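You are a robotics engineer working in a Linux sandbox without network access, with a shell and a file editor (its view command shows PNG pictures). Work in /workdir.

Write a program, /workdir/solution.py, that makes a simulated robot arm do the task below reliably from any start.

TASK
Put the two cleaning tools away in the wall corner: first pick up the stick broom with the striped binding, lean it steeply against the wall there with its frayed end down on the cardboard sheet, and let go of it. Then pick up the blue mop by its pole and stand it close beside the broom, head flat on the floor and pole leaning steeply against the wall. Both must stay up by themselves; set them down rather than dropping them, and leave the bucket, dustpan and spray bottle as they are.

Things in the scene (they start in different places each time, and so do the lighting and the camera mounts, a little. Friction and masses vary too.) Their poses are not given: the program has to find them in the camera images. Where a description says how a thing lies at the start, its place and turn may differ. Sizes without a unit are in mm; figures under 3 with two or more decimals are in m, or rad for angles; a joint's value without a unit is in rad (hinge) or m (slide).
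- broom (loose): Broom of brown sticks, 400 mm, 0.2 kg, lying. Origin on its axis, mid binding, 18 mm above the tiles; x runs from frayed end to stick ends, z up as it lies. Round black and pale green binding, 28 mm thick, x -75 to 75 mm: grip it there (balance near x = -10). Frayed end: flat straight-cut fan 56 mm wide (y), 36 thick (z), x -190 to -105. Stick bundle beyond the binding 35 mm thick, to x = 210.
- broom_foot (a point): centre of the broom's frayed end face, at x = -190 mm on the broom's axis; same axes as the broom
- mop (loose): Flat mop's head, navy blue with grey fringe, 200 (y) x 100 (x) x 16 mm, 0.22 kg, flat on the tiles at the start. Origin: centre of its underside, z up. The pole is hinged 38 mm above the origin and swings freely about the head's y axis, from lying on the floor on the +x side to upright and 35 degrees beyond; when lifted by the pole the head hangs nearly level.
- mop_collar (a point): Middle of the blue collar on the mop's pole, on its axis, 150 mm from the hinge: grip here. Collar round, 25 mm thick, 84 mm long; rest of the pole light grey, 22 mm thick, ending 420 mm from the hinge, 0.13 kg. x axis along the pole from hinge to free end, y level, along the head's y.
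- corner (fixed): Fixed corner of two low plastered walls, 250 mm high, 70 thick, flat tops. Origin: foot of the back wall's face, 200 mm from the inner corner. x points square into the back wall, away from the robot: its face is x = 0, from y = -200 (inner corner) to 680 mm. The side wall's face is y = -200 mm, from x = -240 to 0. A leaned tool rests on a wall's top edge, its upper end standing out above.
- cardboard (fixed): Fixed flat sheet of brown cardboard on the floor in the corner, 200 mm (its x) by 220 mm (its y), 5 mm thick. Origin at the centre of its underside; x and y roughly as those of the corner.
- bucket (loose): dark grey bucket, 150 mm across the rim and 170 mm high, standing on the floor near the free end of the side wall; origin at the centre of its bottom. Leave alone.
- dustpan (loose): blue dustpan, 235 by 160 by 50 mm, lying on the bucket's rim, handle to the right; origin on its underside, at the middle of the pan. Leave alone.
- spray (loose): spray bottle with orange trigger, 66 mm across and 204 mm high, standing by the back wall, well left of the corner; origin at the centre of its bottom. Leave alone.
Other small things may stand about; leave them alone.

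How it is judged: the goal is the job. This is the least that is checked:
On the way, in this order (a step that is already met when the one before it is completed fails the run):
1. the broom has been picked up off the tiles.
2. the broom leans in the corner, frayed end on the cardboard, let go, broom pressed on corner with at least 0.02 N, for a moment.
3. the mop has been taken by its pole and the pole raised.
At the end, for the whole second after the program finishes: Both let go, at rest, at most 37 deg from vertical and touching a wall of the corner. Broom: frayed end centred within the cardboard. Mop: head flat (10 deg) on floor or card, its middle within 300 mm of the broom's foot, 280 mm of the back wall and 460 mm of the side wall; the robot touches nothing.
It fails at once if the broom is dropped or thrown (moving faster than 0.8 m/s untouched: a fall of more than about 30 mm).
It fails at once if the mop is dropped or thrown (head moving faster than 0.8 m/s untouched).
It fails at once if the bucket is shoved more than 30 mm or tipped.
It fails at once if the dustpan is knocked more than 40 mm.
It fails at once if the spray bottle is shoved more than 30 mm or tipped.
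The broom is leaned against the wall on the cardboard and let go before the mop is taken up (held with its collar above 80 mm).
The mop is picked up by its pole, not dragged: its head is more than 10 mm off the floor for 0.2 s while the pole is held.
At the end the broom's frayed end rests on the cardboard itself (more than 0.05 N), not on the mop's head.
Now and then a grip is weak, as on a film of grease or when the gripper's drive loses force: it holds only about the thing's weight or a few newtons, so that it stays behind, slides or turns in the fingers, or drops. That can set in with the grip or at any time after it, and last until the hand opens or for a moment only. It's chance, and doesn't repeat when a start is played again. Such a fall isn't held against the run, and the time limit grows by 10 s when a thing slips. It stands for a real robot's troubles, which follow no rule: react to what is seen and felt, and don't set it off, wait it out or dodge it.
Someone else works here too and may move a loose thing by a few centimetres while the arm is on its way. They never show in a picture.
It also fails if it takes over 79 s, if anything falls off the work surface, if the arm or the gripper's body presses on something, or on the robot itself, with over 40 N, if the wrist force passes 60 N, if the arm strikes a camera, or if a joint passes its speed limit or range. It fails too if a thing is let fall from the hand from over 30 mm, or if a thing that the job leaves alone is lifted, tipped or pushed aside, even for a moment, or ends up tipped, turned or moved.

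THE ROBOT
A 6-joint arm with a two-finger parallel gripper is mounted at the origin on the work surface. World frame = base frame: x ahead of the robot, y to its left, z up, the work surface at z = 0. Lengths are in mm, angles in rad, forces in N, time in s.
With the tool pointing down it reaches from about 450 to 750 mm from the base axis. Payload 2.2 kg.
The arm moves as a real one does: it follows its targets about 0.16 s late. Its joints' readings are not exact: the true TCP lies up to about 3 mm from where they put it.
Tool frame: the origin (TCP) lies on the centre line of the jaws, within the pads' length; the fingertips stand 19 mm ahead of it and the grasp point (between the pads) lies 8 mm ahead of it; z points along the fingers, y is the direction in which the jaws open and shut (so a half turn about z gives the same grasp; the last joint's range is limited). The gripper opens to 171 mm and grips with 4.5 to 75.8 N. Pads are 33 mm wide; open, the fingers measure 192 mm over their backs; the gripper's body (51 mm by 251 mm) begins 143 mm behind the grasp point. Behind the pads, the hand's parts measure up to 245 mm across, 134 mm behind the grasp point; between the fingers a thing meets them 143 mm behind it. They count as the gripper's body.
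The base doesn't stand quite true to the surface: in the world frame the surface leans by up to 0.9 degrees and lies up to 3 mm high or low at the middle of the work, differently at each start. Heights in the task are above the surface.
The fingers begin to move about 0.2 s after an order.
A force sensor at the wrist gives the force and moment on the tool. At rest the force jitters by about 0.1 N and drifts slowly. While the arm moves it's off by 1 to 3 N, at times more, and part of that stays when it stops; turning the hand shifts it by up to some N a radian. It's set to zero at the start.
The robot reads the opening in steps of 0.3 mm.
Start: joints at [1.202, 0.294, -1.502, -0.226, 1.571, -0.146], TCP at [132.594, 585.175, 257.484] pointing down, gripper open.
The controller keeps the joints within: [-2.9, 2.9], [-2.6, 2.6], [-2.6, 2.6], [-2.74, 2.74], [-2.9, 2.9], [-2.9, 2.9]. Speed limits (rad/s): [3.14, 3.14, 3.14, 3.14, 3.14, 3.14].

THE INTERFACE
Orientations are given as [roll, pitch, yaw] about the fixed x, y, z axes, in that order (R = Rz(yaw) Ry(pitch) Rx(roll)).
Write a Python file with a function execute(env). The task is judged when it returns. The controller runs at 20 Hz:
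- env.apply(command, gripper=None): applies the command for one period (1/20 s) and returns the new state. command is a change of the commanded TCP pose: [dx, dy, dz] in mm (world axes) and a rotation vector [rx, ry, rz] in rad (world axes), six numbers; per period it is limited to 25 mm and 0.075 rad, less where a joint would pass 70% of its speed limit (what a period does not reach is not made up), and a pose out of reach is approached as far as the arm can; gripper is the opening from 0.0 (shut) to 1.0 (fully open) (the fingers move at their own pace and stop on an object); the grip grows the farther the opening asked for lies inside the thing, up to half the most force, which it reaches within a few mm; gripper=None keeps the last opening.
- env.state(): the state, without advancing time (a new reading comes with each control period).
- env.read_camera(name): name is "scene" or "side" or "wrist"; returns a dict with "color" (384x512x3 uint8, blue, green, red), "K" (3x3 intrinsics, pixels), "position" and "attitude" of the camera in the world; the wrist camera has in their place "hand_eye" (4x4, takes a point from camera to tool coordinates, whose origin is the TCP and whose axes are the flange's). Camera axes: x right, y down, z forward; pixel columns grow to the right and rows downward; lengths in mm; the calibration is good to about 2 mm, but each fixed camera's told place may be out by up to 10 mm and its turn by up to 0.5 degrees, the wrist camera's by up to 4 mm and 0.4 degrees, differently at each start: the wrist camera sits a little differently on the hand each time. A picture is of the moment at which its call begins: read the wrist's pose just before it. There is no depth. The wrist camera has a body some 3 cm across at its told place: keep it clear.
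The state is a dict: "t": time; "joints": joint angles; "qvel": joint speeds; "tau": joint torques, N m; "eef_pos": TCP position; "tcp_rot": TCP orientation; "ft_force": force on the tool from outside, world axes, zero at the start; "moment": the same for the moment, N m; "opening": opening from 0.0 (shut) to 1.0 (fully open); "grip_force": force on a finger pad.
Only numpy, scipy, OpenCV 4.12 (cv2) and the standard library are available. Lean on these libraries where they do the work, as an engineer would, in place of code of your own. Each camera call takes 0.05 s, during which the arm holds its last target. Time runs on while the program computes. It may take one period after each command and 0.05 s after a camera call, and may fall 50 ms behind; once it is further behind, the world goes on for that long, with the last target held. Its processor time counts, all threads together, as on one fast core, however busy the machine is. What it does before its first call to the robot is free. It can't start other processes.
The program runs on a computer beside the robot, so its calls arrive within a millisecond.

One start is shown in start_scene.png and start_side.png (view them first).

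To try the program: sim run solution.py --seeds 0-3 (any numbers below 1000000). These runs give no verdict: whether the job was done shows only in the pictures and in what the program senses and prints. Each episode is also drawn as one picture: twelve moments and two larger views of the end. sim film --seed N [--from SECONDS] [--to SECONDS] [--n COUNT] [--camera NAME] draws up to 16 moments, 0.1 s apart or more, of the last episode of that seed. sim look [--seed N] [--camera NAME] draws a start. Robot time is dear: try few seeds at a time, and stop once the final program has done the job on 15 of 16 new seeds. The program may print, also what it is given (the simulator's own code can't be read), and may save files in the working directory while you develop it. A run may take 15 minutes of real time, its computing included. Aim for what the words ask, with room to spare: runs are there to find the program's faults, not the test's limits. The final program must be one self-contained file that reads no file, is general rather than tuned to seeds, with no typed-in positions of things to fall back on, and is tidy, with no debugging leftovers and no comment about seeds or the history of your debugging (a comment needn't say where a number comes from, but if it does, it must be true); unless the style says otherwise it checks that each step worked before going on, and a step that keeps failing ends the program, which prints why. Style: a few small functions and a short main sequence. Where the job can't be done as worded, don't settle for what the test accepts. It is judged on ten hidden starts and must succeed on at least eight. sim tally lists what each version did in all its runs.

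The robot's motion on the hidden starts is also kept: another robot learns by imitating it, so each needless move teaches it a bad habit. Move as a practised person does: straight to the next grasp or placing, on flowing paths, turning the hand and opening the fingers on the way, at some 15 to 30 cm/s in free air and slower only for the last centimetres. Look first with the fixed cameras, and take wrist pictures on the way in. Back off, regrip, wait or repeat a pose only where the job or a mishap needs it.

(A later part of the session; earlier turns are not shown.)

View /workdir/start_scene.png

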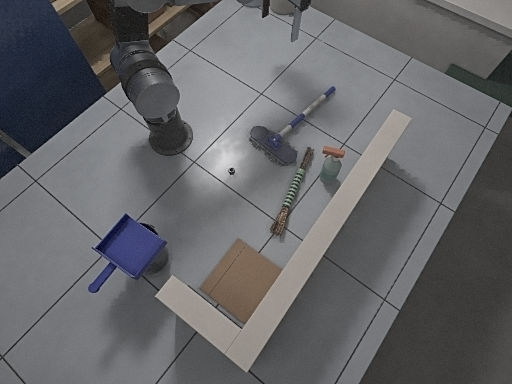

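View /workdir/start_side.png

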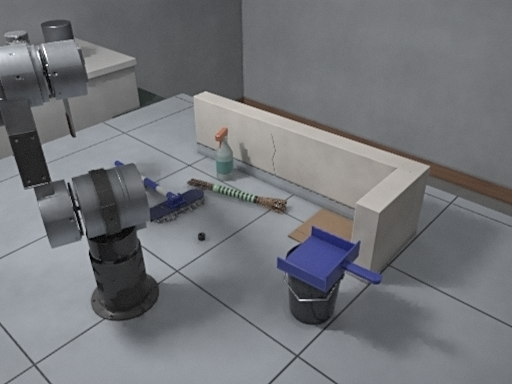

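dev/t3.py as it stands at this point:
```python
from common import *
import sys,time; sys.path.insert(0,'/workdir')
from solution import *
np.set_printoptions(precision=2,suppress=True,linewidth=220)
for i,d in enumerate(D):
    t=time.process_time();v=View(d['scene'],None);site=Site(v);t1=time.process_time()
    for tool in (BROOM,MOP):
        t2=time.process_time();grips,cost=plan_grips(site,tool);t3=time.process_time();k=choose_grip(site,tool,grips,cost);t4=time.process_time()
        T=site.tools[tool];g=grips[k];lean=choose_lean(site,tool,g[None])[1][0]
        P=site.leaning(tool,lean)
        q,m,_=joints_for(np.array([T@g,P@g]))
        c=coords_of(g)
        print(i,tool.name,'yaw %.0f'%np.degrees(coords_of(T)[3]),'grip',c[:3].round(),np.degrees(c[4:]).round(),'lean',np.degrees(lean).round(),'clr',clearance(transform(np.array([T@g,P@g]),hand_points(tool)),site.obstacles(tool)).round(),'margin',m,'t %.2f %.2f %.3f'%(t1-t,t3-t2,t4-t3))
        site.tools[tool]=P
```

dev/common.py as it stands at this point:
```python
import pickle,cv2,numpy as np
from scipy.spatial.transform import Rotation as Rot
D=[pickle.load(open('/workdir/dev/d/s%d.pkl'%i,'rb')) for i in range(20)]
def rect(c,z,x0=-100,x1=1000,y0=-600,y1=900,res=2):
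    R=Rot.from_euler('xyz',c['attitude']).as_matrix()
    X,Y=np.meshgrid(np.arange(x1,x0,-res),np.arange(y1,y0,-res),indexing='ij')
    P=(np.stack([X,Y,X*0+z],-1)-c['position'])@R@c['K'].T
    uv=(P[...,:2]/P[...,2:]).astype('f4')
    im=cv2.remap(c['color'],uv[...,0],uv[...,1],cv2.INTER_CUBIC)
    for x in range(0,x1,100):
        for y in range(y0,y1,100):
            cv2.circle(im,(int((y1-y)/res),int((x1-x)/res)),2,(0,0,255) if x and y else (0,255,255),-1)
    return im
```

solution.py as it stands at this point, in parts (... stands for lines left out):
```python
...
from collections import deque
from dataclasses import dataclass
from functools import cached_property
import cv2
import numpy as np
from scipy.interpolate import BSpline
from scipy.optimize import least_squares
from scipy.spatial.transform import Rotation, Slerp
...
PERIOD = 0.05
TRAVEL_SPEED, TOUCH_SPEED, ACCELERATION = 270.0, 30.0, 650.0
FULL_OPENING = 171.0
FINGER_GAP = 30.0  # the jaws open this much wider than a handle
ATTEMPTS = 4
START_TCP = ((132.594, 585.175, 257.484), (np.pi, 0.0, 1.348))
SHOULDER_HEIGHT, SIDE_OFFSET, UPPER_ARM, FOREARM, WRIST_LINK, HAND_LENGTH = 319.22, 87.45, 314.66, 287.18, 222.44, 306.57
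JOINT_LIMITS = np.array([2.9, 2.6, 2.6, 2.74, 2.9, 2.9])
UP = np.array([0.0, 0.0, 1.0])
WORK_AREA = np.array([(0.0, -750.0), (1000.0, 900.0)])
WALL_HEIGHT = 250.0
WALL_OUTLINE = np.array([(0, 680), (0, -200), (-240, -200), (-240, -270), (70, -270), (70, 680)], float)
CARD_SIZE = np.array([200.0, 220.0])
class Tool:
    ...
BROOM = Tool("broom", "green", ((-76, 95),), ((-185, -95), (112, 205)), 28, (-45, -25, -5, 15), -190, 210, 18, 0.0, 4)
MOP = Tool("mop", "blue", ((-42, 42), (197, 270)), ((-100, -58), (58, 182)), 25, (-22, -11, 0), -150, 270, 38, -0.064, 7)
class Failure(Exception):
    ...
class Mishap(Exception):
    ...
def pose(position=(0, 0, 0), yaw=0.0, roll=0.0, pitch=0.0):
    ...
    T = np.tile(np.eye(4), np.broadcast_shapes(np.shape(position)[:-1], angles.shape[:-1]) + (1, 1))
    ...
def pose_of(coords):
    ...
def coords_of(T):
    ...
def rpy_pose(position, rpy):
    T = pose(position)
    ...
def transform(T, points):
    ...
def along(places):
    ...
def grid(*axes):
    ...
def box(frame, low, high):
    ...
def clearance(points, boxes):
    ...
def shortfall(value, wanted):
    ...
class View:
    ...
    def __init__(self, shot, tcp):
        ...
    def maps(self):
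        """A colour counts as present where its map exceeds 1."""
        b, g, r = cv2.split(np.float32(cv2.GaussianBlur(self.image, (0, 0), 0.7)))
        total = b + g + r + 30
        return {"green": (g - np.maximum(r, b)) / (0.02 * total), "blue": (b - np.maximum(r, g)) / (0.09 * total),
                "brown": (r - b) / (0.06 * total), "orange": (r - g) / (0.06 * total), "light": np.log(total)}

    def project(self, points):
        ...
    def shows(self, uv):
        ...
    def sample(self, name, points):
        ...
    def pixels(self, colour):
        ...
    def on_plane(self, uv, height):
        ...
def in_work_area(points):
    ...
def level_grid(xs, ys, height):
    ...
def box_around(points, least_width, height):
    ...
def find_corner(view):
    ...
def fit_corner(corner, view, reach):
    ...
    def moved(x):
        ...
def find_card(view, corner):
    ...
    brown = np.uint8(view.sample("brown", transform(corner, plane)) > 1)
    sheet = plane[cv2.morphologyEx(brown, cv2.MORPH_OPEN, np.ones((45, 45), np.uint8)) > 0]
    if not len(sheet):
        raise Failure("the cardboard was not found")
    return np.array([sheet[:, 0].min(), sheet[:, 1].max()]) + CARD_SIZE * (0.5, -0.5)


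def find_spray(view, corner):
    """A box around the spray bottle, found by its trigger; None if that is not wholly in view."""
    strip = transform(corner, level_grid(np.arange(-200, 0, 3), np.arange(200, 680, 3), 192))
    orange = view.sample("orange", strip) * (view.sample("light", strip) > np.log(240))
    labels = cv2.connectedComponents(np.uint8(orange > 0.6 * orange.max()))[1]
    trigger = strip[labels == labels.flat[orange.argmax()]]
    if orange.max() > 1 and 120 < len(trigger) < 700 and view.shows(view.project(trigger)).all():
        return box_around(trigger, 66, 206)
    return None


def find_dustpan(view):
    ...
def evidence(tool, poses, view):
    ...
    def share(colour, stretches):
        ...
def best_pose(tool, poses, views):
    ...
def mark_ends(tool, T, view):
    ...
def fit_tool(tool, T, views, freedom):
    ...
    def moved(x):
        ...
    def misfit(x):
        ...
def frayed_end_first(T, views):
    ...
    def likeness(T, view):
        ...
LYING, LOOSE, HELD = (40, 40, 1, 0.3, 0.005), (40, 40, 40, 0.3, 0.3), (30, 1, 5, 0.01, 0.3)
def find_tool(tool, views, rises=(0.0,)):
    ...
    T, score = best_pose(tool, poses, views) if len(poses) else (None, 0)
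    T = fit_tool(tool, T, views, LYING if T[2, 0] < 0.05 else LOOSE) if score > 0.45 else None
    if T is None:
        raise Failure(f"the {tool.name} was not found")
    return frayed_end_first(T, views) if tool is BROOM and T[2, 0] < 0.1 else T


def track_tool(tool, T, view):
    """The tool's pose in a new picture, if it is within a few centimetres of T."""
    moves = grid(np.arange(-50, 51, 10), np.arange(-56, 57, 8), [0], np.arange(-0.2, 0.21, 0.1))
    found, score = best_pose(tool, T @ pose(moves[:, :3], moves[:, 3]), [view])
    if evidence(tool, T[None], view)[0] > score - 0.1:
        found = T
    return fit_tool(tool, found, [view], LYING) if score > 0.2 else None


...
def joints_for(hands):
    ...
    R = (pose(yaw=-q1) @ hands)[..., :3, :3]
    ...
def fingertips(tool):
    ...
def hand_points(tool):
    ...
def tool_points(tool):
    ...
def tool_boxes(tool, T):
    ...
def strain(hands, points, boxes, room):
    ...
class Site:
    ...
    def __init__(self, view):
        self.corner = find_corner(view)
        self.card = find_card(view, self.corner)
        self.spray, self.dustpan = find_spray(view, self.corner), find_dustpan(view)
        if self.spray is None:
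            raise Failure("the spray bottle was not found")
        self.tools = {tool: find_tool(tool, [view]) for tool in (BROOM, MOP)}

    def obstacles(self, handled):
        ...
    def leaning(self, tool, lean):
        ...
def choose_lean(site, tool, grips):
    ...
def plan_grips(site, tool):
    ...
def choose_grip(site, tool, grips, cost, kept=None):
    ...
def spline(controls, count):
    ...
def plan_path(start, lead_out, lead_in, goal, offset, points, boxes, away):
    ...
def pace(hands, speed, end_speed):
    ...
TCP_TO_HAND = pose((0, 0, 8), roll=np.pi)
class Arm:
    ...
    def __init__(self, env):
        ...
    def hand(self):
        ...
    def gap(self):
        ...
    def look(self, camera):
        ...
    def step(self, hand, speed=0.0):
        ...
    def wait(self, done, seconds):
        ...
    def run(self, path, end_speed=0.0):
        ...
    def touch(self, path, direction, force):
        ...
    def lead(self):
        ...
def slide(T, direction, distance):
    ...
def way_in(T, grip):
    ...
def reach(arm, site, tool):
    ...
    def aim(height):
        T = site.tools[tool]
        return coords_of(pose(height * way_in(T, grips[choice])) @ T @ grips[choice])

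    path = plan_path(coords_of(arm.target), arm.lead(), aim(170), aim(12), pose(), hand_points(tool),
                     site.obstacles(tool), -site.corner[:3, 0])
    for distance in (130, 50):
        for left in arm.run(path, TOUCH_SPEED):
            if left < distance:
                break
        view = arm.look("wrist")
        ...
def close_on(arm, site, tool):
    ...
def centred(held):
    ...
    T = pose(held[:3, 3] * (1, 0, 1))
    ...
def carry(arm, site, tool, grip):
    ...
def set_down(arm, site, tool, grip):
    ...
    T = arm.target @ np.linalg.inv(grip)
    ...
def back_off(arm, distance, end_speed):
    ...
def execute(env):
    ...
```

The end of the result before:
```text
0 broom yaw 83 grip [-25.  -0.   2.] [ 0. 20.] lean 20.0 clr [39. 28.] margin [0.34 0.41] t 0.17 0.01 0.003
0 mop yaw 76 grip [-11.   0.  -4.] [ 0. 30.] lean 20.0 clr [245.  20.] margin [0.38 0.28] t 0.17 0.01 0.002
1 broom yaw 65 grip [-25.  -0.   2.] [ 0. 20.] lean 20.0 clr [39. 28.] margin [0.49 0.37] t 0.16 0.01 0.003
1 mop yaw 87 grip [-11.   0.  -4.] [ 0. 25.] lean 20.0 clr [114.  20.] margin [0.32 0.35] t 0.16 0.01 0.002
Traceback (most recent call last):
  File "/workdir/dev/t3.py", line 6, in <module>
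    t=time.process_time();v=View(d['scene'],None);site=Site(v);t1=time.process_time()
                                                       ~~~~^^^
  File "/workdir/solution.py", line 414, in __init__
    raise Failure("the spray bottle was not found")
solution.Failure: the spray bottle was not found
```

```bash
cd /workdir; python3 - <<'E'
s=open('solution.py').read()
s=s.replace(''' * (view.sample("light", strip) > np.log(240))''','')
s=s.replace('''"orange": (r - g) / (0.06 * total), "light": np.log(total)}''','''"orange": np.minimum(r - g, 3 * (g - b)) / (0.06 * total),
                "light": np.log(total)}''')
open('solution.py','w').write(s)
E
cd dev; OMP_NUM_THREADS=1 python3 t3.py
```

```text
0 broom yaw 83 grip [-25.  -0.   2.] [ 0. 20.] lean 20.0 clr [38. 28.] margin [0.34 0.41] t 0.23 0.01 0.004
0 mop yaw 76 grip [-11.   0.  -4.] [ 0. 30.] lean 20.0 clr [245.  20.] margin [0.38 0.28] t 0.23 0.01 0.003
1 broom yaw 65 grip [-25.  -0.   2.] [ 0. 20.] lean 20.0 clr [39. 28.] margin [0.49 0.37] t 0.22 0.01 0.004
1 mop yaw 87 grip [-11.   0.  -4.] [ 0. 25.] lean 20.0 clr [114.  20.] margin [0.32 0.35] t 0.22 0.01 0.003
2 broom yaw 69 grip [-25.  -0.   3.] [ 0. 25.] lean 20.0 clr [39. 29.] margin [0.34 0.45] t 0.19 0.01 0.003
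2 mop yaw 60 grip [-22.   1.   2.] [-14.  20.] lean 26.0 clr [77. 37.] margin [0.22 0.18] t 0.19 0.01 0.002
3 broom yaw 71 grip [-5. -0.  4.] [ 0. 30.] lean 20.0 clr [48. 22.] margin [0.69 0.43] t 0.15 0.01 0.003
3 mop yaw 54 grip [-22.   1.   4.] [-18.  20.] lean 20.0 clr [42. 22.] margin [0.94 0.32] t 0.15 0.01 0.002
4 broom yaw 52 grip [-5. -0.  3.] [ 0. 25.] lean 20.0 clr [35. 22.] margin [0.88 0.51] t 0.18 0.01 0.003
4 mop yaw 52 grip [-11.   1.   3.] [-14.  20.] lean 20.0 clr [34. 19.] margin [0.93 0.33] t 0.18 0.01 0.002
5 broom yaw 64 grip [-5. -0.  4.] [ 0. 30.] lean 20.0 clr [54. 22.] margin [0.69 0.64] t 0.14 0.01 0.003
5 mop yaw 86 grip [-11.   0.  -4.] [ 0. 30.] lean 20.0 clr [168.  20.] margin [0.96 0.53] t 0.14 0.01 0.002
6 broom yaw 83 grip [-5. -0.  4.] [ 0. 30.] lean 20.0 clr [56. 22.] margin [0.61 0.67] t 0.14 0.01 0.003
6 mop yaw 65 grip [-22.  -0.  -3.] [-5. 20.] lean 20.0 clr [79. 22.] margin [0.25 0.29] t 0.14 0.01 0.002
7 broom yaw 58 grip [-5. -0.  4.] [ 0. 30.] lean 20.0 clr [38. 22.] margin [0.68 0.38] t 0.15 0.01 0.003
7 mop yaw 81 grip [-11.  -0.  -1.] [-5. 35.] lean 20.0 clr [38. 20.] margin [0.76 0.48] t 0.15 0.01 0.002
8 broom yaw 67 grip [-5. -0.  4.] [ 0. 30.] lean 20.0 clr [65. 22.] margin [0.42 0.61] t 0.14 0.01 0.003
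8 mop yaw 63 grip [-11.  -0.  -2.] [-5. 20.] lean 20.0 clr [58. 19.] margin [0.27 0.26] t 0.14 0.01 0.002
9 broom yaw 86 grip [-5. -0.  4.] [ 0. 30.] lean 20.0 clr [57. 22.] margin [0.64 0.65] t 0.17 0.01 0.005
9 mop yaw 64 grip [-11.   0.  -4.] [ 0. 25.] lean 20.0 clr [82. 20.] margin [0.48 0.43] t 0.17 0.01 0.003
10 broom yaw 85 grip [-5. -0.  4.] [ 0. 30.] lean 20.0 clr [42. 22.] margin [0.26 0.62] t 0.14 0.01 0.003
10 mop yaw 82 grip [-11.   0.  -3.] [ 0. 30.] lean 20.0 clr [195.  20.] margin [0.64 0.42] t 0.14 0.01 0.002
11 broom yaw 71 grip [-5. -0.  4.] [ 0. 30.] lean 20.0 clr [72. 22.] margin [0.61 0.52] t 0.18 0.01 0.004
11 mop yaw 95 grip [-11.   0.  -4.] [ 0. 30.] lean 20.0 clr [145.  20.] margin [0.44 0.53] t 0.18 0.01 0.003
12 broom yaw 64 grip [-5. -0.  4.] [ 0. 30.] lean 20.0 clr [85. 22.] margin [0.56 0.6 ] t 0.20 0.01 0.004
12 mop yaw 83 grip [-11.   0.  -4.] [ 0. 30.] lean 20.0 clr [100.  20.] margin [0.5  0.53] t 0.20 0.01 0.003
Traceback (most recent call last):
  File "/workdir/dev/t3.py", line 6, in <module>
    t=time.process_time();v=View(d['scene'],None);site=Site(v);t1=time.process_time()
                                                       ~~~~^^^
  File "/workdir/solution.py", line 415, in __init__
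    raise Failure("the spray bottle was not found")
solution.Failure: the spray bottle was not found
```

```bash
cd /workdir/dev; cat > t4.py <<'E'
from common import *
import sys,time; sys.path.insert(0,'/workdir')
from solution import *
out=[]
for i,d in enumerate(D):
    view=View(d['scene'],None);corner=find_corner(view)
    strip = transform(corner, level_grid(np.arange(-200, 0, 3), np.arange(200, 680, 3), 192))
    orange = view.sample("orange", strip)
    labels = cv2.connectedComponents(np.uint8(orange > 0.6 * orange.max()))[1]
    m=labels == labels.flat[orange.argmax()];tr=strip[m]
    print(i,orange.max(),len(tr),np.round(cv2.minAreaRect(np.float32(tr[:,:2]))[1]))
    im=cv2.remap(view.image,np.float32(view.project(strip)),None,1)
    out.append(np.vstack([im,cv2.applyColorMap(np.uint8(np.clip(orange*100,0,255)),2)]))
cv2.imwrite('a.png',cv2.resize(np.vstack([np.hstack(out[5*r:5*r+5]) for r in range(4)]),None,fx=2,fy=2))
E
python3 t4.py
```

View /workdir/dev/a.png

```text
0 1.6057252 190 [27. 70.]
1 2.5543368 194 [64. 30.]
2 2.3243852 162 [64. 25.]
3 2.962372 140 [62. 22.]
4 2.432005 214 [67. 32.]
5 2.412346 167 [27. 65.]
6 1.9486474 221 [69. 33.]
7 2.2169864 231 [70. 34.]
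8 1.9376673 211 [31. 73.]
9 2.4364238 167 [66. 26.]
10 1.99488 189 [65. 28.]
11 2.5946643 195 [65. 28.]
12 2.0826416 232 [33. 66.]
13 2.2193332 97 [12. 66.]
14 1.9499716 234 [33. 71.]
15 2.3489487 226 [66. 35.]
16 2.392829 230 [78. 31.]
17 2.0273888 145 [23. 68.]
18 1.9814628 211 [69. 29.]
19 2.3878982 250 [69. 37.]
```

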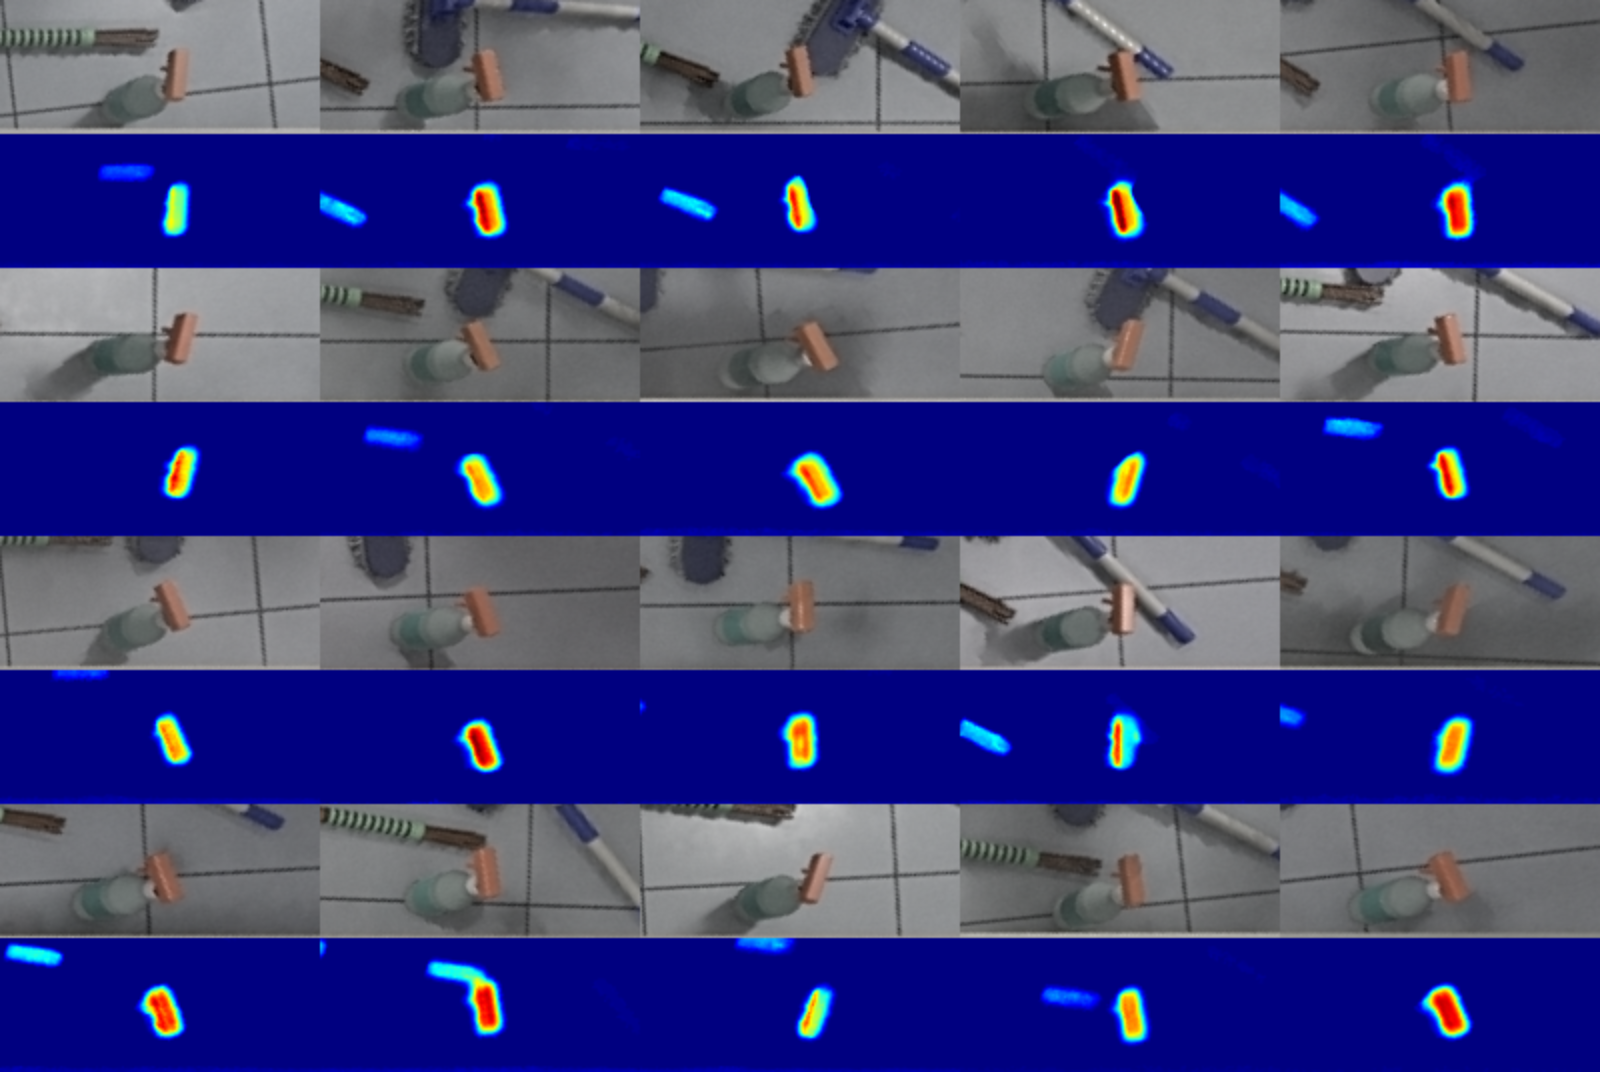

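```bash
cd /workdir; sed -i 's/orange > 0.6 \* orange.max()/orange > 0.5 * orange.max()/; s/120 < len(trigger) < 700/50 < len(trigger) < 900/; s/box_around(trigger, 66, 206)/box_around(trigger, 68, 206)/' solution.py
cd dev; OMP_NUM_THREADS=1 python3 t3.py | tail -14
cat > tail.py <<'E'

# ---- development wrapper
import pickle, time, traceback, functools
_execute = execute
_LOG = dict(steps=[], pics=[], ev=[])
class _Env:
    def __init__(s, env): s.e = env; s.t = 0
    def state(s): return s.e.state()
    def apply(s, c, g=None):
        st = s.e.apply(c, _hack(s, g)); s.t = st['t']; s.st = st
        _LOG['steps'].append((st, np.array(c), g)); return st
    def read_camera(s, n):
        st = s.e.state(); r = s.e.read_camera(n); _LOG['pics'].append((n, st, r)); return r
def _hack(s, g): return g
def _wrap(name, show=None):
    f = globals()[name]
    def g(*a, **k):
        t = _E.t
        if not show: print('%.2f %s' % (t, name))
        r = f(*a, **k)
        if show: print('%.2f   %s %s' % (t, name, show(r, *a)))
        _LOG['ev'].append((t, name)); return r
    globals()[name] = g
def _c(T):
    if T is None: return None
    c = coords_of(T); return np.r_[c[:3], np.degrees(c[3:])].round(1)
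def execute(env):
    global _E
    np.set_printoptions(suppress=True, linewidth=200, precision=2)
    _E = _Env(env)
    for n in ('reach', 'carry', 'set_down', 'back_off'): _wrap(n)
    for n in ('track_tool', 'find_tool', 'close_on', 'find_corner', 'held_pose'):
        if n in globals(): _wrap(n, lambda r, *a: _c(r))
    _wrap('find_spray', lambda r, *a: r and (np.linalg.inv(r[0])[:2, 3].round(), r[1][:2].round()))
    try: _execute(_E)
    except Exception: print(traceback.format_exc())
    print('end %.2f' % _E.t)
    for i in range(20): _E.apply(np.zeros(6))
    for n in ('scene', 'side'): _E.read_camera(n)
    key = int(_LOG['pics'][0][2]['position'][0] * 1000); print('key', key)
    pickle.dump(_LOG, open('/workdir/dev/d/k%d.pkl' % key, 'wb'))
E
cat > run.sh <<'E'
#!/bin/bash
cd /workdir; cat solution.py dev/tail.py $2 > dev/logged.py
sim run dev/logged.py --seeds $1 > dev/run.log; grep -v '^    key' dev/run.log
python3 - <<'P'
import re,os
for m in re.finditer(r'seed (\d+):.*?key (\d+)',open('/workdir/dev/run.log').read(),re.S):
    if os.path.exists('/workdir/dev/d/k%s.pkl'%m[2]): os.rename('/workdir/dev/d/k%s.pkl'%m[2],'/workdir/dev/d/r%s.pkl'%m[1])
P
E
chmod +x run.sh; ./run.sh 5
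```

```text
13 broom yaw 58 grip [-5. -0.  3.] [ 0. 25.] lean 20.0 clr [37. 22.] margin [0.87 0.51] t 0.14 0.01 0.003
13 mop yaw 44 grip [-22.   2.   5.] [-23.  15.] lean 23.0 clr [36. 28.] margin [0.9  0.25] t 0.14 0.01 0.002
14 broom yaw 78 grip [-5. -0.  4.] [ 0. 30.] lean 20.0 clr [58. 22.] margin [0.44 0.33] t 0.14 0.01 0.003
14 mop yaw 66 grip [-11.   0.  -4.] [ 0. 30.] lean 20.0 clr [43. 20.] margin [0.4  0.31] t 0.14 0.01 0.002
15 broom yaw 78 grip [-5. -0.  4.] [ 0. 30.] lean 20.0 clr [83. 22.] margin [0.56 0.48] t 0.15 0.01 0.004
15 mop yaw 63 grip [-11.   0.  -4.] [ 0. 30.] lean 20.0 clr [91. 20.] margin [0.48 0.48] t 0.15 0.01 0.002
16 broom yaw 82 grip [-45.  -0.   2.] [ 0. 20.] lean 20.0 clr [31. 30.] margin [0.46 0.34] t 0.14 0.01 0.003
16 mop yaw 44 grip [-22.   0.  -4.] [ 0. 20.] lean 20.0 clr [63. 24.] margin [0.29 0.3 ] t 0.14 0.01 0.002
17 broom yaw 81 grip [-5. -0.  2.] [ 0. 20.] lean 20.0 clr [36. 21.] margin [0.33 0.46] t 0.14 0.01 0.003
17 mop yaw 53 grip [-11.   0.  -4.] [ 0. 25.] lean 20.0 clr [187.  20.] margin [0.24 0.45] t 0.14 0.01 0.002
18 broom yaw 76 grip [-25.  -0.   3.] [ 0. 25.] lean 20.0 clr [36. 29.] margin [0.55 0.37] t 0.15 0.01 0.003
18 mop yaw 58 grip [-11.   0.  -4.] [ 0. 30.] lean 20.0 clr [96. 20.] margin [0.27 0.28] t 0.15 0.01 0.002
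19 broom yaw 70 grip [-5. -0.  4.] [ 0. 30.] lean 20.0 clr [63. 22.] margin [0.61 0.35] t 0.14 0.01 0.003
19 mop yaw 100 grip [-11.   0.  -4.] [ 0. 30.] lean 20.0 clr [161.  20.] margin [0.92 0.54] t 0.14 0.01 0.002
seed 5: ran (24.57 s, 0.17 s of it while the program computed)
  peaks (forces smoothed over 0.04 s; joint_speed as a share of its limit): {'wrist_N': 33.79, 'joint_speed': 0.45}
  printed:
    0.00   find_corner [ 727.2 -148.4    0.     0.7    0.     0. ]
    0.00   find_spray (array([627., 320.]), array([34., 34.]))
    0.00   find_tool [500.4 -60.4  18.   63.9   0.    0. ]
    0.00   find_tool [338.5 419.3  28.4  86.    0.1   3.7]
    0.00 reach
    3.12   track_tool [501.1 -57.5  18.   63.5  -0.   -0. ]
    3.12   find_spray None
    3.67   track_tool [500.6 -58.2  18.   62.9   0.    0. ]
    3.67   find_spray None
    5.12   close_on [-5.   0.   3.8  0.  -0.  30. ]
    5.62 carry
    8.18 set_down
    10.32 back_off
    10.93 reach
    13.43   track_tool [345.3 414.6  28.7  85.4   0.1   3.7]
    13.43   find_spray None
    13.97   track_tool [344.7 409.5  29.1  85.7   0.1   3.7]
    13.97   find_spray None
    15.43   close_on [-10.9   0.   -3.8   0.    0.   30. ]
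    15.93 carry
    18.77 set_down
    21.18 back_off
    end 22.18
seed 5 drawn, picture: /workdir/pics/film_24_5.png
1 run
```

View /workdir/pics/film_24_5.png

```bash
cd /workdir/dev; cat > tr.py <<'E'
import sys;sys.path.insert(0,'/workdir')
from common import *
from solution import *
np.set_printoptions(precision=1,suppress=True,linewidth=220)
L=pickle.load(open('d/r%s.pkl'%sys.argv[1],'rb'));p=np.array(START_TCP[0]);last=p
rng=[tuple(map(float,a.split('-'))) for a in sys.argv[2:]]
for s,c,g in L['steps']:
    p=p+c[:3]
    if any(a<=s['t']<=b for a,b in rng): print('%.2f'%s['t'],s['eef_pos'],'err',s['eef_pos']-p,'v %.0f'%(np.linalg.norm(c[:3])*20),'F',s['ft_force'],'M',(s['moment']*10),'gap %.1f %.1f'%(s['opening']*171,s['grip_force']))
E
python3 tr.py 5 4.3-5.8 7.9-10.5 18.6-21.3
```

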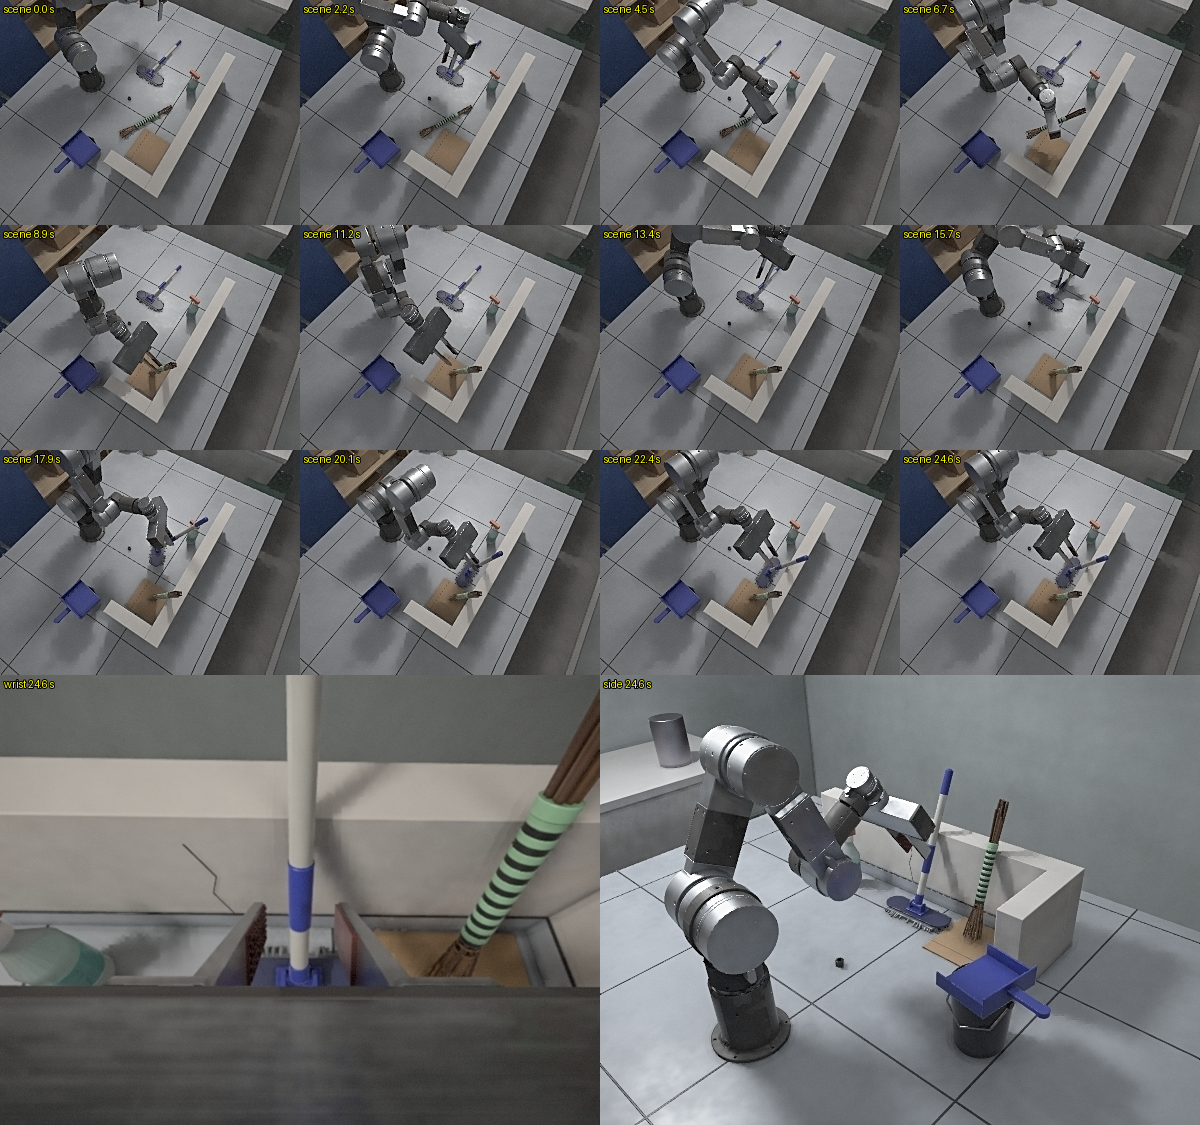

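```text
4.33 [502.4 -59.   60.5] err [ 2.2  0.1 11.1] v 65 F [0.7 0.1 1.3] M [ 7.  -4.   0.1] gap 57.9 0.0
4.38 [502.2 -59.1  57.6] err [ 2.1  0.  10.9] v 55 F [ 1.4 -0.5  1. ] M [ 6.9 -4.1  0.2] gap 57.9 0.0
4.42 [501.3 -59.1  53.8] err [1.1 0.  9.4] v 47 F [1.2 0.  0.5] M [ 7.4 -4.1  0.1] gap 57.9 0.0
4.47 [500.2 -59.   50. ] err [0.1 0.  7.6] v 40 F [-0.2  1.2 -0.7] M [ 7.8 -3.8 -0.1] gap 57.9 0.0
4.53 [499.8 -59.   46.9] err [-0.4  0.   6.2] v 34 F [-0.4 -0.1 -0.3] M [ 7.7 -3.9 -0.1] gap 57.9 0.0
4.58 [499.8 -59.1  44.5] err [-0.4  0.   5.3] v 30 F [ 0.5  0.1 -0.2] M [ 7.5 -3.9  0.1] gap 57.9 0.0
4.62 [500.  -59.1  42.7] err [-0.2  0.   5. ] v 30 F [ 1.   0.4 -0.3] M [ 7.5 -4.1  0. ] gap 57.9 0.0
4.67 [500.2 -59.1  41.1] err [0.  0.  4.9] v 30 F [ 0.7  0.1 -0.3] M [ 7.5 -4.   0. ] gap 57.9 0.0
4.72 [500.3 -59.1  39.6] err [0.2 0.  4.9] v 30 F [ 0.5  0.  -0. ] M [ 7.4 -4.1  0.1] gap 57.9 0.0
4.78 [500.4 -59.1  38.1] err [0.2 0.  4.9] v 30 F [-0.2  0.  -0. ] M [ 7.4 -4.   0.1] gap 57.9 0.0
4.83 [500.4 -59.1  36.6] err [0.2 0.  4.9] v 30 F [-0.   0.4 -0.6] M [ 7.5 -3.9  0. ] gap 57.9 0.0
4.88 [500.4 -59.1  35. ] err [0.2 0.  4.8] v 30 F [-0.4  0.2 -0.3] M [ 7.4 -4.   0.1] gap 57.9 0.0
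4.92 [500.4 -59.1  33.5] err [0.2 0.  4.8] v 30 F [ 0.   0.4 -0.6] M [ 7.5 -3.9 -0.1] gap 57.9 0.0
4.97 [500.3 -59.1  32. ] err [0.2 0.  3.3] v 0 F [-0.2  0.5 -0.5] M [ 7.5 -4.  -0. ] gap 57.9 0.0
5.03 [500.1 -59.1  30.5] err [-0.1  0.   1.8] v 0 F [ 0.2  0.7 -0.3] M [ 7.6 -4.1 -0.1] gap 57.9 0.0
5.08 [499.8 -59.1  29.5] err [-0.3  0.   0.8] v 0 F [ 0.1  0.8 -0.6] M [ 7.7 -3.9 -0.2] gap 57.9 0.0
5.12 [499.8 -59.1  29. ] err [-0.3  0.   0.3] v 0 F [ 0.5  0.4 -0.2] M [ 7.7 -3.9 -0.1] gap 57.9 0.0
5.17 [500.1 -59.1  29. ] err [-0.1  0.   0.3] v 0 F [0.4 0.3 0.1] M [ 7.6 -3.9 -0. ] gap 57.9 0.0
5.22 [500.3 -59.1  29. ] err [0.1 0.  0.3] v 0 F [0.3 0.2 0.2] M [ 7.4 -3.9 -0. ] gap 57.9 0.0
5.28 [500.4 -59.1  29.1] err [0.2 0.  0.3] v 0 F [0.2 0.  0.3] M [ 7.4 -3.9  0. ] gap 57.9 0.0
5.33 [500.4 -59.1  29. ] err [0.2 0.  0.3] v 0 F [0.5 0.2 0.2] M [ 7.5 -3.9 -0.1] gap 57.9 0.0
5.38 [500.4 -59.1  29. ] err [0.2 0.  0.3] v 0 F [0.2 0.2 0.1] M [ 7.4 -3.9  0. ] gap 55.1 0.0
5.42 [500.4 -59.1  29. ] err [0.2 0.  0.3] v 0 F [0.2 0.1 0.1] M [ 7.5 -4.  -0.1] gap 50.2 0.0
5.47 [500.4 -59.1  28.9] err [0.2 0.  0.2] v 0 F [ 0.4  0.2 -0.2] M [ 7.5 -4.  -0.1] gap 44.2 0.0
5.53 [500.3 -59.1  28.9] err [ 0.1 -0.   0.2] v 0 F [ 0.4  0.1 -0. ] M [ 7.4 -4.   0. ] gap 38.1 0.0
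5.58 [500.3 -59.1  28.8] err [ 0.1 -0.   0.1] v 0 F [0.5 0.  0. ] M [ 7.5 -4.   0. ] gap 31.8 0.0
5.62 [500.2 -59.   28.7] err [-0.   0.1 -0. ] v 0 F [0.6 0.4 0.6] M [ 7.8 -3.8 -0.2] gap 27.4 37.9
5.67 [500.2 -59.   28.7] err [-0.   0.1 -2.7] v 54 F [ 0.5  0.1 -0.3] M [ 8.3 -4.4  0.1] gap 27.4 37.9
5.72 [500.  -59.   28.7] err [-0.2  0.2 -5.4] v 54 F [ 1.8  0.8 -0.9] M [ 8.2 -6.5  1.2] gap 27.4 37.9
5.78 [499.  -58.9  28.9] err [-1.2  0.5 -7.9] v 54 F [ 0.5  0.5 -2.7] M [ 9.7 -5.4  0.3] gap 27.4 37.9
7.92 [ 657.3 -183.7  229.3] err [-4.6 -2.5 10. ] v 73 F [ 0.2 -0.3 -2.4] M [-0.6 16.3  0.2] gap 27.4 37.9
7.97 [ 658.3 -183.5  225.7] err [-4.6 -2.4  9.3] v 63 F [ 0.4  0.6 -2.6] M [-0.3 16.7  0.3] gap 27.4 37.9
8.03 [ 659.4 -183.4  222.3] err [-4.4 -2.3  8.4] v 53 F [ 0.5  0.7 -2.5] M [-0.4 16.8  0.2] gap 27.4 37.9
8.07 [ 660.6 -183.4  219.2] err [-4.  -2.3  7.5] v 47 F [ 0.4 -0.1 -2.4] M [-0.3 16.8  0.1] gap 27.4 37.9
8.12 [ 661.6 -183.4  216.4] err [-3.6 -2.3  6.5] v 36 F [ 0.3 -0.2 -3.1] M [-0.4 17.2  0.2] gap 27.4 37.9
8.18 [ 662.6 -183.1  214.1] err [-3.1 -2.   5.9] v 36 F [-0.  -0.5 -2.7] M [-0.4 17.   0. ] gap 27.4 37.9
8.22 [ 663.6 -182.7  212.3] err [-2.1 -1.6  5.6] v 30 F [ 0.5 -0.1 -3. ] M [-0.4 16.8  0.2] gap 27.4 37.9
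8.28 [ 664.4 -182.4  210.7] err [-1.3 -1.3  5.5] v 30 F [ 0.3  0.3 -2.7] M [-0.4 16.7  0.3] gap 27.4 37.9
8.32 [ 665.  -182.2  209.2] err [-0.8 -1.1  5.5] v 30 F [ 0.3  0.2 -2.1] M [-0.3 16.5  0.2] gap 27.4 37.9
8.38 [ 665.3 -182.   207.6] err [-0.5 -0.9  5.5] v 30 F [ 0.4 -0.6 -2.9] M [-0.5 16.6  0. ] gap 27.4 37.9
8.43 [ 665.4 -181.8  206.1] err [-0.3 -0.8  5.4] v 30 F [ 0.5 -0.2 -3.1] M [-0.4 16.6  0.2] gap 27.4 37.9
8.47 [ 665.5 -181.8  204.4] err [-0.2 -0.7  5.3] v 30 F [ 0.4  0.2 -2.1] M [-0.3 16.7  0.2] gap 27.4 37.9
8.53 [ 665.6 -181.7  202.8] err [-0.1 -0.6  5.2] v 30 F [ 0.1 -0.2 -2.6] M [-0.4 16.6  0.1] gap 27.4 37.9
8.57 [ 665.6 -181.6  201.2] err [-0.1 -0.6  5.1] v 30 F [ 0.7  0.4 -2.3] M [-0.4 16.8  0.1] gap 27.4 37.9
8.62 [ 665.6 -181.5  199.6] err [-0.1 -0.5  5. ] v 30 F [ 0.1  0.2 -2.4] M [-0.3 16.7  0.1] gap 27.4 37.9
8.68 [ 665.7 -181.4  198. ] err [-0.  -0.4  5. ] v 30 F [ 0.5 -0.1 -2.4] M [-0.4 16.7  0.2] gap 27.4 37.9
8.72 [ 665.7 -181.4  196.4] err [-0.  -0.3  4.9] v 30 F [ 0.8 -0.2 -2.6] M [-0.4 16.7  0.2] gap 27.4 37.9
8.78 [ 665.7 -181.3  194.8] err [ 0.  -0.2  4.8] v 30 F [ 0.7 -0.1 -2.2] M [-0.5 16.8  0.2] gap 27.4 37.9
8.82 [ 665.7 -181.3  193.3] err [ 0.  -0.2  4.8] v 30 F [-0.  -0.  -2.1] M [-0.4 16.8  0.2] gap 27.4 37.9
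8.88 [ 665.7 -181.2  191.7] err [ 0.  -0.1  4.8] v 30 F [ 0.3 -0.7 -1.6] M [-1.  14.1 -0.7] gap 27.4 37.9
8.93 [ 666.2 -181.2  191.5] err [ 0.5 -0.1  6.1] v 30 F [ 0.  -0.6  1.5] M [-0.  11.5 -0.2] gap 27.4 37.9
8.97 [ 666.7 -181.1  191.3] err [ 0.5  0.1 -0.2] v 122 F [-0.1 -0.5  4.8] M [-0.2  4.8 -0.5] gap 27.4 37.9
9.03 [ 666.8 -181.2  191.2] err [ 0.6  0.  -0.3] v 0 F [-0.1 -0.4  5.6] M [ 0.3  3.4 -0.3] gap 27.4 37.9
9.07 [ 666.8 -181.1  191.3] err [ 0.6  0.  -0.2] v 0 F [-0.6 -0.3  3.9] M [-0.2  7.6 -0.4] gap 27.4 37.9
9.12 [ 666.7 -181.2  191.3] err [ 0.5 -0.  -0.2] v 0 F [-0.4  0.1  2.3] M [ 0.4 10.8  0.1] gap 27.4 37.9
9.18 [ 666.6 -181.3  191.4] err [-0.9 -0.1  0. ] v 27 F [-0.3  0.   2. ] M [ 0.5 10.8  0.1] gap 27.4 37.9
9.22 [ 666.7 -181.3  191.4] err [-2.2 -0.1  0.2] v 27 F [-0.1 -0.2  2.9] M [-0.3  7.3 -0.4] gap 27.4 37.9
9.28 [ 667.1 -181.2  191.3] err [-3.1 -0.   0.3] v 27 F [-0.1 -0.8  4.3] M [-0.8  4.9 -0.7] gap 27.4 37.9
9.32 [ 668.  -181.2  191.2] err [-3.6 -0.   0.4] v 27 F [ 0.7 -0.2  4.3] M [-1.1  5.1 -0.7] gap 27.4 37.9
9.38 [ 669.1 -181.2  191.1] err [-3.8 -0.   0.4] v 27 F [ 0.4 -0.2  3.3] M [-1.   6.1 -0.6] gap 27.4 37.9
9.43 [ 670.3 -181.1  190.9] err [-3.9 -0.   0.5] v 27 F [-0.1 -0.3  2.8] M [-1.   6.7 -0.7] gap 27.4 37.9
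9.47 [ 671.5 -181.1  190.8] err [-3.9  0.   0.6] v 27 F [-0.2 -0.9  2.8] M [-1.1  7.  -0.6] gap 27.4 37.9
9.53 [ 672.8 -181.   190.6] err [-4.   0.1  0.6] v 27 F [ 0.1 -0.9  2.5] M [-1.3  7.  -0.6] gap 27.4 37.9
9.57 [ 674.1 -181.   190.4] err [-4.   0.1  0.7] v 27 F [ 0.1 -0.8  2.7] M [-1.5  6.9 -0.7] gap 27.4 37.9
9.62 [ 675.4 -180.9  190.2] err [-4.1  0.1  0.7] v 27 F [ 0.6 -0.5  2.9] M [-1.3  6.5 -0.7] gap 27.4 37.9
9.68 [ 676.7 -180.9  190. ] err [-4.1  0.1  0.7] v 27 F [ 0.7 -0.5  3.2] M [-1.5  6.4 -0.8] gap 27.4 37.9
9.72 [ 678.  -180.9  189.8] err [-4.1  0.1  0.8] v 27 F [ 1.2 -0.5  2.8] M [-1.4  6.2 -0.8] gap 27.4 37.9
9.78 [ 679.3 -180.9  189.5] err [-4.1  0.1  0.8] v 27 F [ 0.6 -1.2  3.1] M [-1.5  6.  -0.8] gap 27.4 37.9
9.82 [ 680.6 -180.8  189.3] err [-4.1  0.1  0.9] v 27 F [-0.1 -0.6  3.2] M [-1.5  6.  -0.6] gap 27.4 37.9
9.88 [ 681.3 -180.9  189.2] err [-4.6  0.   1. ] v 27 F [-28.8   4.8  14.4] M [10.6 43.7 10.9] gap 27.4 37.9
9.93 [ 682.3 -181.5  189.5] err [ 0.9 -0.5  0.4] v 95 F [-34.    4.8  16.5] M [11.1 51.3 10.5] gap 27.4 37.9
9.97 [ 682.8 -181.9  190.1] err [ 1.4 -1.   0.9] v 0 F [-16.    0.1   8.1] M [ 1.1 27.1  0.2] gap 27.4 37.9
10.03 [ 682.8 -182.1  190.4] err [ 1.4 -1.2  1.2] v 0 F [-4. -2.  3.] M [-2.   9.6 -3.1] gap 27.4 37.9
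10.07 [ 682.4 -181.8  190.2] err [ 1.  -0.8  1. ] v 0 F [-3.5 -1.9  2.7] M [-3.   9.4 -3.1] gap 27.4 37.9
10.12 [ 682.1 -181.4  190.1] err [ 0.7 -0.5  0.9] v 0 F [-2.2 -1.3  2.4] M [-2.7  8.  -2.3] gap 27.4 37.9
10.18 [ 681.8 -180.6  189.4] err [0.5 0.3 0.2] v 0 F [ 0.1 -0.2  0.6] M [-0.4 10.5  0.1] gap 30.2 0.0
10.22 [ 681.4 -179.9  188.3] err [ 0.1  1.  -0.9] v 0 F [ 0.2  0.2 -1. ] M [-0.  11.4  0.4] gap 35.1 0.0
10.28 [ 681.3 -180.1  188.4] err [-0.   0.8 -0.8] v 0 F [-0.1 -0.4 -0.6] M [-0.5 10.9 -0. ] gap 41.1 0.0
10.32 [ 681.4 -180.4  188.7] err [ 0.   0.6 -0.5] v 0 F [ 0.4 -0.1  0.2] M [-0.6 10.7 -0.1] gap 47.2 0.0
10.38 [ 681.4 -180.4  188.9] err [ 1.3  0.5 -1.8] v 38 F [ 0.2 -0.4  0.1] M [-0.4 10.6 -0. ] gap 53.5 0.0
10.43 [ 681.2 -180.5  188.8] err [ 2.3  0.5 -3.3] v 38 F [0.6 0.1 0.2] M [-0.4 10.3  0.1] gap 56.5 0.0
10.47 [ 680.3 -180.5  188.5] err [ 3.5  0.5 -6.2] v 67 F [ 0.4  0.1 -0.9] M [-0.4 11.2 -0. ] gap 57.3 0.0
18.62 [662.2  20.7 203.1] err [-5.4  1.5  8.8] v 53 F [-0.6 -0.  -3.9] M [-0.8 18.1 -0.1] gap 24.1 37.9
18.68 [664.3  19.3 200.3] err [-4.3  0.3  8.1] v 47 F [ 0.1 -0.2 -4.1] M [-1.  18.3 -0.2] gap 24.1 37.9
18.73 [665.9  18.5 197.8] err [-3.3 -0.5  7.3] v 36 F [ 0.3 -0.6 -4. ] M [-0.8 18.3 -0.1] gap 24.1 37.9
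18.77 [667.3  18.2 195.6] err [-2.6 -0.8  6.8] v 36 F [ 0.7 -0.6 -3.8] M [-0.7 18.4 -0.1] gap 24.1 37.9
18.82 [668.3  18.2 193.7] err [-1.5 -0.8  6.5] v 30 F [ 0.1 -0.1 -3.7] M [-0.5 18.4  0. ] gap 24.1 37.9
18.88 [669.   18.3 191.9] err [-0.8 -0.7  6.2] v 30 F [-0.3 -0.1 -3.4] M [-0.3 18.2  0. ] gap 24.1 37.9
18.93 [669.4  18.4 190.2] err [-0.4 -0.6  6. ] v 30 F [ 0.1  0.3 -3.8] M [-0.4 18.2  0.1] gap 24.1 37.9
18.98 [669.7  18.5 188.5] err [-0.1 -0.5  5.9] v 30 F [ 0.1 -0.1 -3.9] M [-0.4 18.5  0.3] gap 24.1 37.9
19.02 [669.8  18.7 186.9] err [-0.  -0.3  5.7] v 30 F [-0.1 -0.  -3.8] M [-0.4 18.5  0.2] gap 24.1 37.9
19.07 [669.9  18.7 185.2] err [ 0.  -0.2  5.5] v 30 F [-0.2  0.1 -3.8] M [-0.4 18.6  0.3] gap 24.1 37.9
19.12 [669.9  18.8 183.5] err [ 0.1 -0.2  5.4] v 30 F [ 0.1 -0.2 -4.1] M [-0.4 18.5  0.2] gap 24.1 37.9
19.18 [669.9  18.8 181.8] err [ 0.1 -0.2  5.2] v 30 F [-0.1  0.1 -3.8] M [-0.2 18.5  0.3] gap 24.1 37.9
19.23 [669.9  18.9 180.2] err [ 0.1 -0.1  5.1] v 30 F [ 0.  -0.1 -3.8] M [-0.2 18.6  0.3] gap 24.1 37.9
19.27 [669.9  18.9 178.6] err [ 0.1 -0.1  5. ] v 30 F [-0.1 -0.2 -3.2] M [-0.4 18.5  0.2] gap 24.1 37.9
19.32 [669.9  18.9 177. ] err [ 0.1 -0.1  4.9] v 30 F [ 0.3 -0.2 -3.8] M [-0.4 18.4  0.2] gap 24.1 37.9
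19.38 [669.9  18.9 175.4] err [ 0.1 -0.1  4.9] v 30 F [ 0.5 -0.  -3.7] M [-0.2 17.7 -0.2] gap 24.1 37.9
19.43 [669.9  18.9 174. ] err [ 0.1 -0.1  5. ] v 30 F [ 0.2 -0.5 -3. ] M [-0.4 17.9 -0.1] gap 24.1 37.9
19.48 [669.9  18.9 172.3] err [ 0.1 -0.1  4.9] v 30 F [ 0.4 -0.1 -3.4] M [-0.2 18.   0. ] gap 24.1 37.9
19.52 [670.1  18.7 171.5] err [ 0.3 -0.3  5.6] v 30 F [ 0.1 -1.4 -0.9] M [-0.  13.4 -1.3] gap 24.1 37.9
19.57 [670.5  18.5 171.2] err [ 0.4 -0.2 -0.3] v 112 F [ 0.4 -1.9  2.7] M [-0.6  7.5 -3.1] gap 24.1 37.9
19.62 [670.7  18.3 171. ] err [ 0.6 -0.5 -0.5] v 0 F [ 0.5 -2.2  2.9] M [-0.3  6.7 -3.3] gap 24.1 37.9
19.68 [670.7  18.5 171.2] err [ 0.5 -0.2 -0.3] v 0 F [-0.1 -1.5  1.7] M [-0.8 10.3 -2.7] gap 24.1 37.9
19.73 [670.7  18.8 171.3] err [ 0.5  0.1 -0.2] v 0 F [ 0.3 -0.5  0. ] M [ 0.5 13.2 -0.8] gap 24.1 37.9
19.77 [670.5  18.7 171.3] err [-0.6 -0.   0. ] v 20 F [ 0.7 -0.8 -0.3] M [ 0.9 12.4 -0.9] gap 24.1 37.9
19.82 [670.6  18.7 171.3] err [-1.5 -0.   0.2] v 20 F [ 0.6 -1.1  0.3] M [ 0.2 10.7 -1.7] gap 24.1 37.9
19.88 [670.8  18.6 171. ] err [-2.3 -0.1  0.3] v 20 F [ 0.5 -1.   1.1] M [ 0.5  8.1 -2.4] gap 24.1 38.0
19.93 [671.3  18.6 170.8] err [-2.7 -0.1  0.3] v 20 F [ 1.  -1.4  1. ] M [ 0.7  7.9 -2.4] gap 24.1 38.0
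19.98 [672.   18.7 170.6] err [-2.9 -0.1  0.3] v 20 F [ 0.6 -1.4  0.4] M [ 0.4  9.2 -2. ] gap 24.1 38.0
20.02 [672.9  18.8 170.3] err [-3.  -0.   0.4] v 20 F [ 0.7 -1.1  0.6] M [ 0.4 10.2 -1.8] gap 24.1 37.9
20.07 [673.8  18.9 170.1] err [-3.1  0.1  0.5] v 20 F [-0.2 -1.2 -0. ] M [ 0.4 10.9 -1.6] gap 24.1 37.9
20.12 [674.7  18.9 169.9] err [-3.1  0.1  0.5] v 20 F [ 0.1 -1.2 -0.2] M [ 0.4 11.  -1.5] gap 24.1 37.9
20.18 [675.6  18.9 169.6] err [-3.2  0.1  0.5] v 20 F [ 0.7 -1.3 -0.2] M [ 0.5 10.9 -1.6] gap 24.1 37.9
20.23 [676.5  18.9 169.3] err [-3.2  0.1  0.5] v 20 F [ 0.4 -1.  -0.3] M [ 0.  10.9 -1.6] gap 24.1 37.9
20.27 [677.5  19.  169. ] err [-3.3  0.1  0.5] v 20 F [ 0.5 -0.8 -0.5] M [ 0.  10.7 -1.5] gap 24.1 37.9
20.32 [678.4  19.  168.7] err [-3.3  0.1  0.5] v 20 F [ 0.9 -1.1 -0.3] M [ 0.2 10.7 -1.5] gap 24.1 37.9
20.38 [679.3  19.  168.3] err [-3.3  0.1  0.5] v 20 F [ 0.6 -1.  -0.1] M [ 0.  10.5 -1.5] gap 24.1 37.9
20.43 [680.2  19.  168. ] err [-3.3  0.1  0.5] v 20 F [ 0.3 -1.3 -0.2] M [-0.  10.3 -1.6] gap 24.1 37.9
20.48 [681.2  19.  167.7] err [-3.3  0.1  0.5] v 20 F [ 0.4 -0.7  0.3] M [ 0.1 10.  -1.6] gap 24.1 37.9
20.52 [682.1  19.  167.3] err [-3.4  0.1  0.5] v 20 F [ 0.6 -0.9  0.3] M [ 0.1  9.9 -1.6] gap 24.1 37.9
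20.57 [683.  19. 167.] err [-3.4  0.1  0.5] v 20 F [ 1.  -1.   0.2] M [ 0.1  9.6 -1.7] gap 24.1 37.9
20.62 [683.9  19.  166.6] err [-3.4  0.1  0.5] v 20 F [ 0.3 -1.1 -0.2] M [-0.1  9.7 -1.6] gap 24.1 37.9
20.68 [684.8  19.1 166.2] err [-3.4  0.1  0.5] v 20 F [ 0.4 -1.8 -0.1] M [ 0.   9.5 -1.5] gap 24.1 37.9
20.73 [685.6  19.1 165.9] err [-3.6  0.2  0.6] v 20 F [-6.7 -2.4  3.2] M [ 0.9 18.2 -0.4] gap 24.1 38.0
20.77 [686.5  19.2 166.1] err [0.9 0.1 0.2] v 72 F [-8.3 -1.4  3.2] M [ 1.4 21.3 -1.1] gap 24.1 38.0
20.82 [687.   19.5 166.5] err [1.4 0.4 0.6] v 0 F [-1.1 -0.7 -0.6] M [ 1.1 12.  -0.3] gap 24.1 38.0
20.88 [686.8  19.6 166.6] err [1.2 0.5 0.7] v 0 F [ 0.2 -0.4 -1.5] M [ 1.8 11.6 -0. ] gap 24.1 37.9
20.93 [686.4  19.6 166.6] err [0.7 0.5 0.6] v 0 F [ 0.  -0.6 -0.5] M [ 1.5 10.1 -0.7] gap 24.1 37.9
20.98 [686.1  19.6 166.5] err [0.5 0.5 0.5] v 0 F [ 0.5 -0.9  0.2] M [ 1.3  8.3 -1.4] gap 24.1 37.9
21.02 [685.8  19.6 166.1] err [0.2 0.5 0.1] v 0 F [-0.3 -0.   0.7] M [ 0.  10.5  0.4] gap 26.9 0.0
21.07 [685.7  19.7 165.9] err [ 0.1  0.6 -0.1] v 0 F [ 0.2 -0.3 -0.2] M [-0.2 10.4  0.2] gap 32.1 0.0
21.12 [685.7  19.6 166. ] err [0.1 0.5 0. ] v 0 F [ 0.4 -0.4  0.3] M [-0.4 10.3  0. ] gap 37.9 0.0
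21.18 [685.7  19.5 166. ] err [0.1 0.4 0.1] v 0 F [ 0.4 -0.5  0.6] M [-0.6 10.3 -0. ] gap 44.2 0.0
21.23 [685.7  19.4 166.1] err [ 1.3  0.3 -1.4] v 40 F [ 0.6 -0.4  0.2] M [-0.4 10.1 -0.1] gap 50.2 0.0
21.27 [685.4  19.3 165.9] err [ 2.2  0.3 -3.2] v 40 F [ 0.7 -0.4  0.9] M [-0.4  9.7 -0. ] gap 53.2 0.0
```

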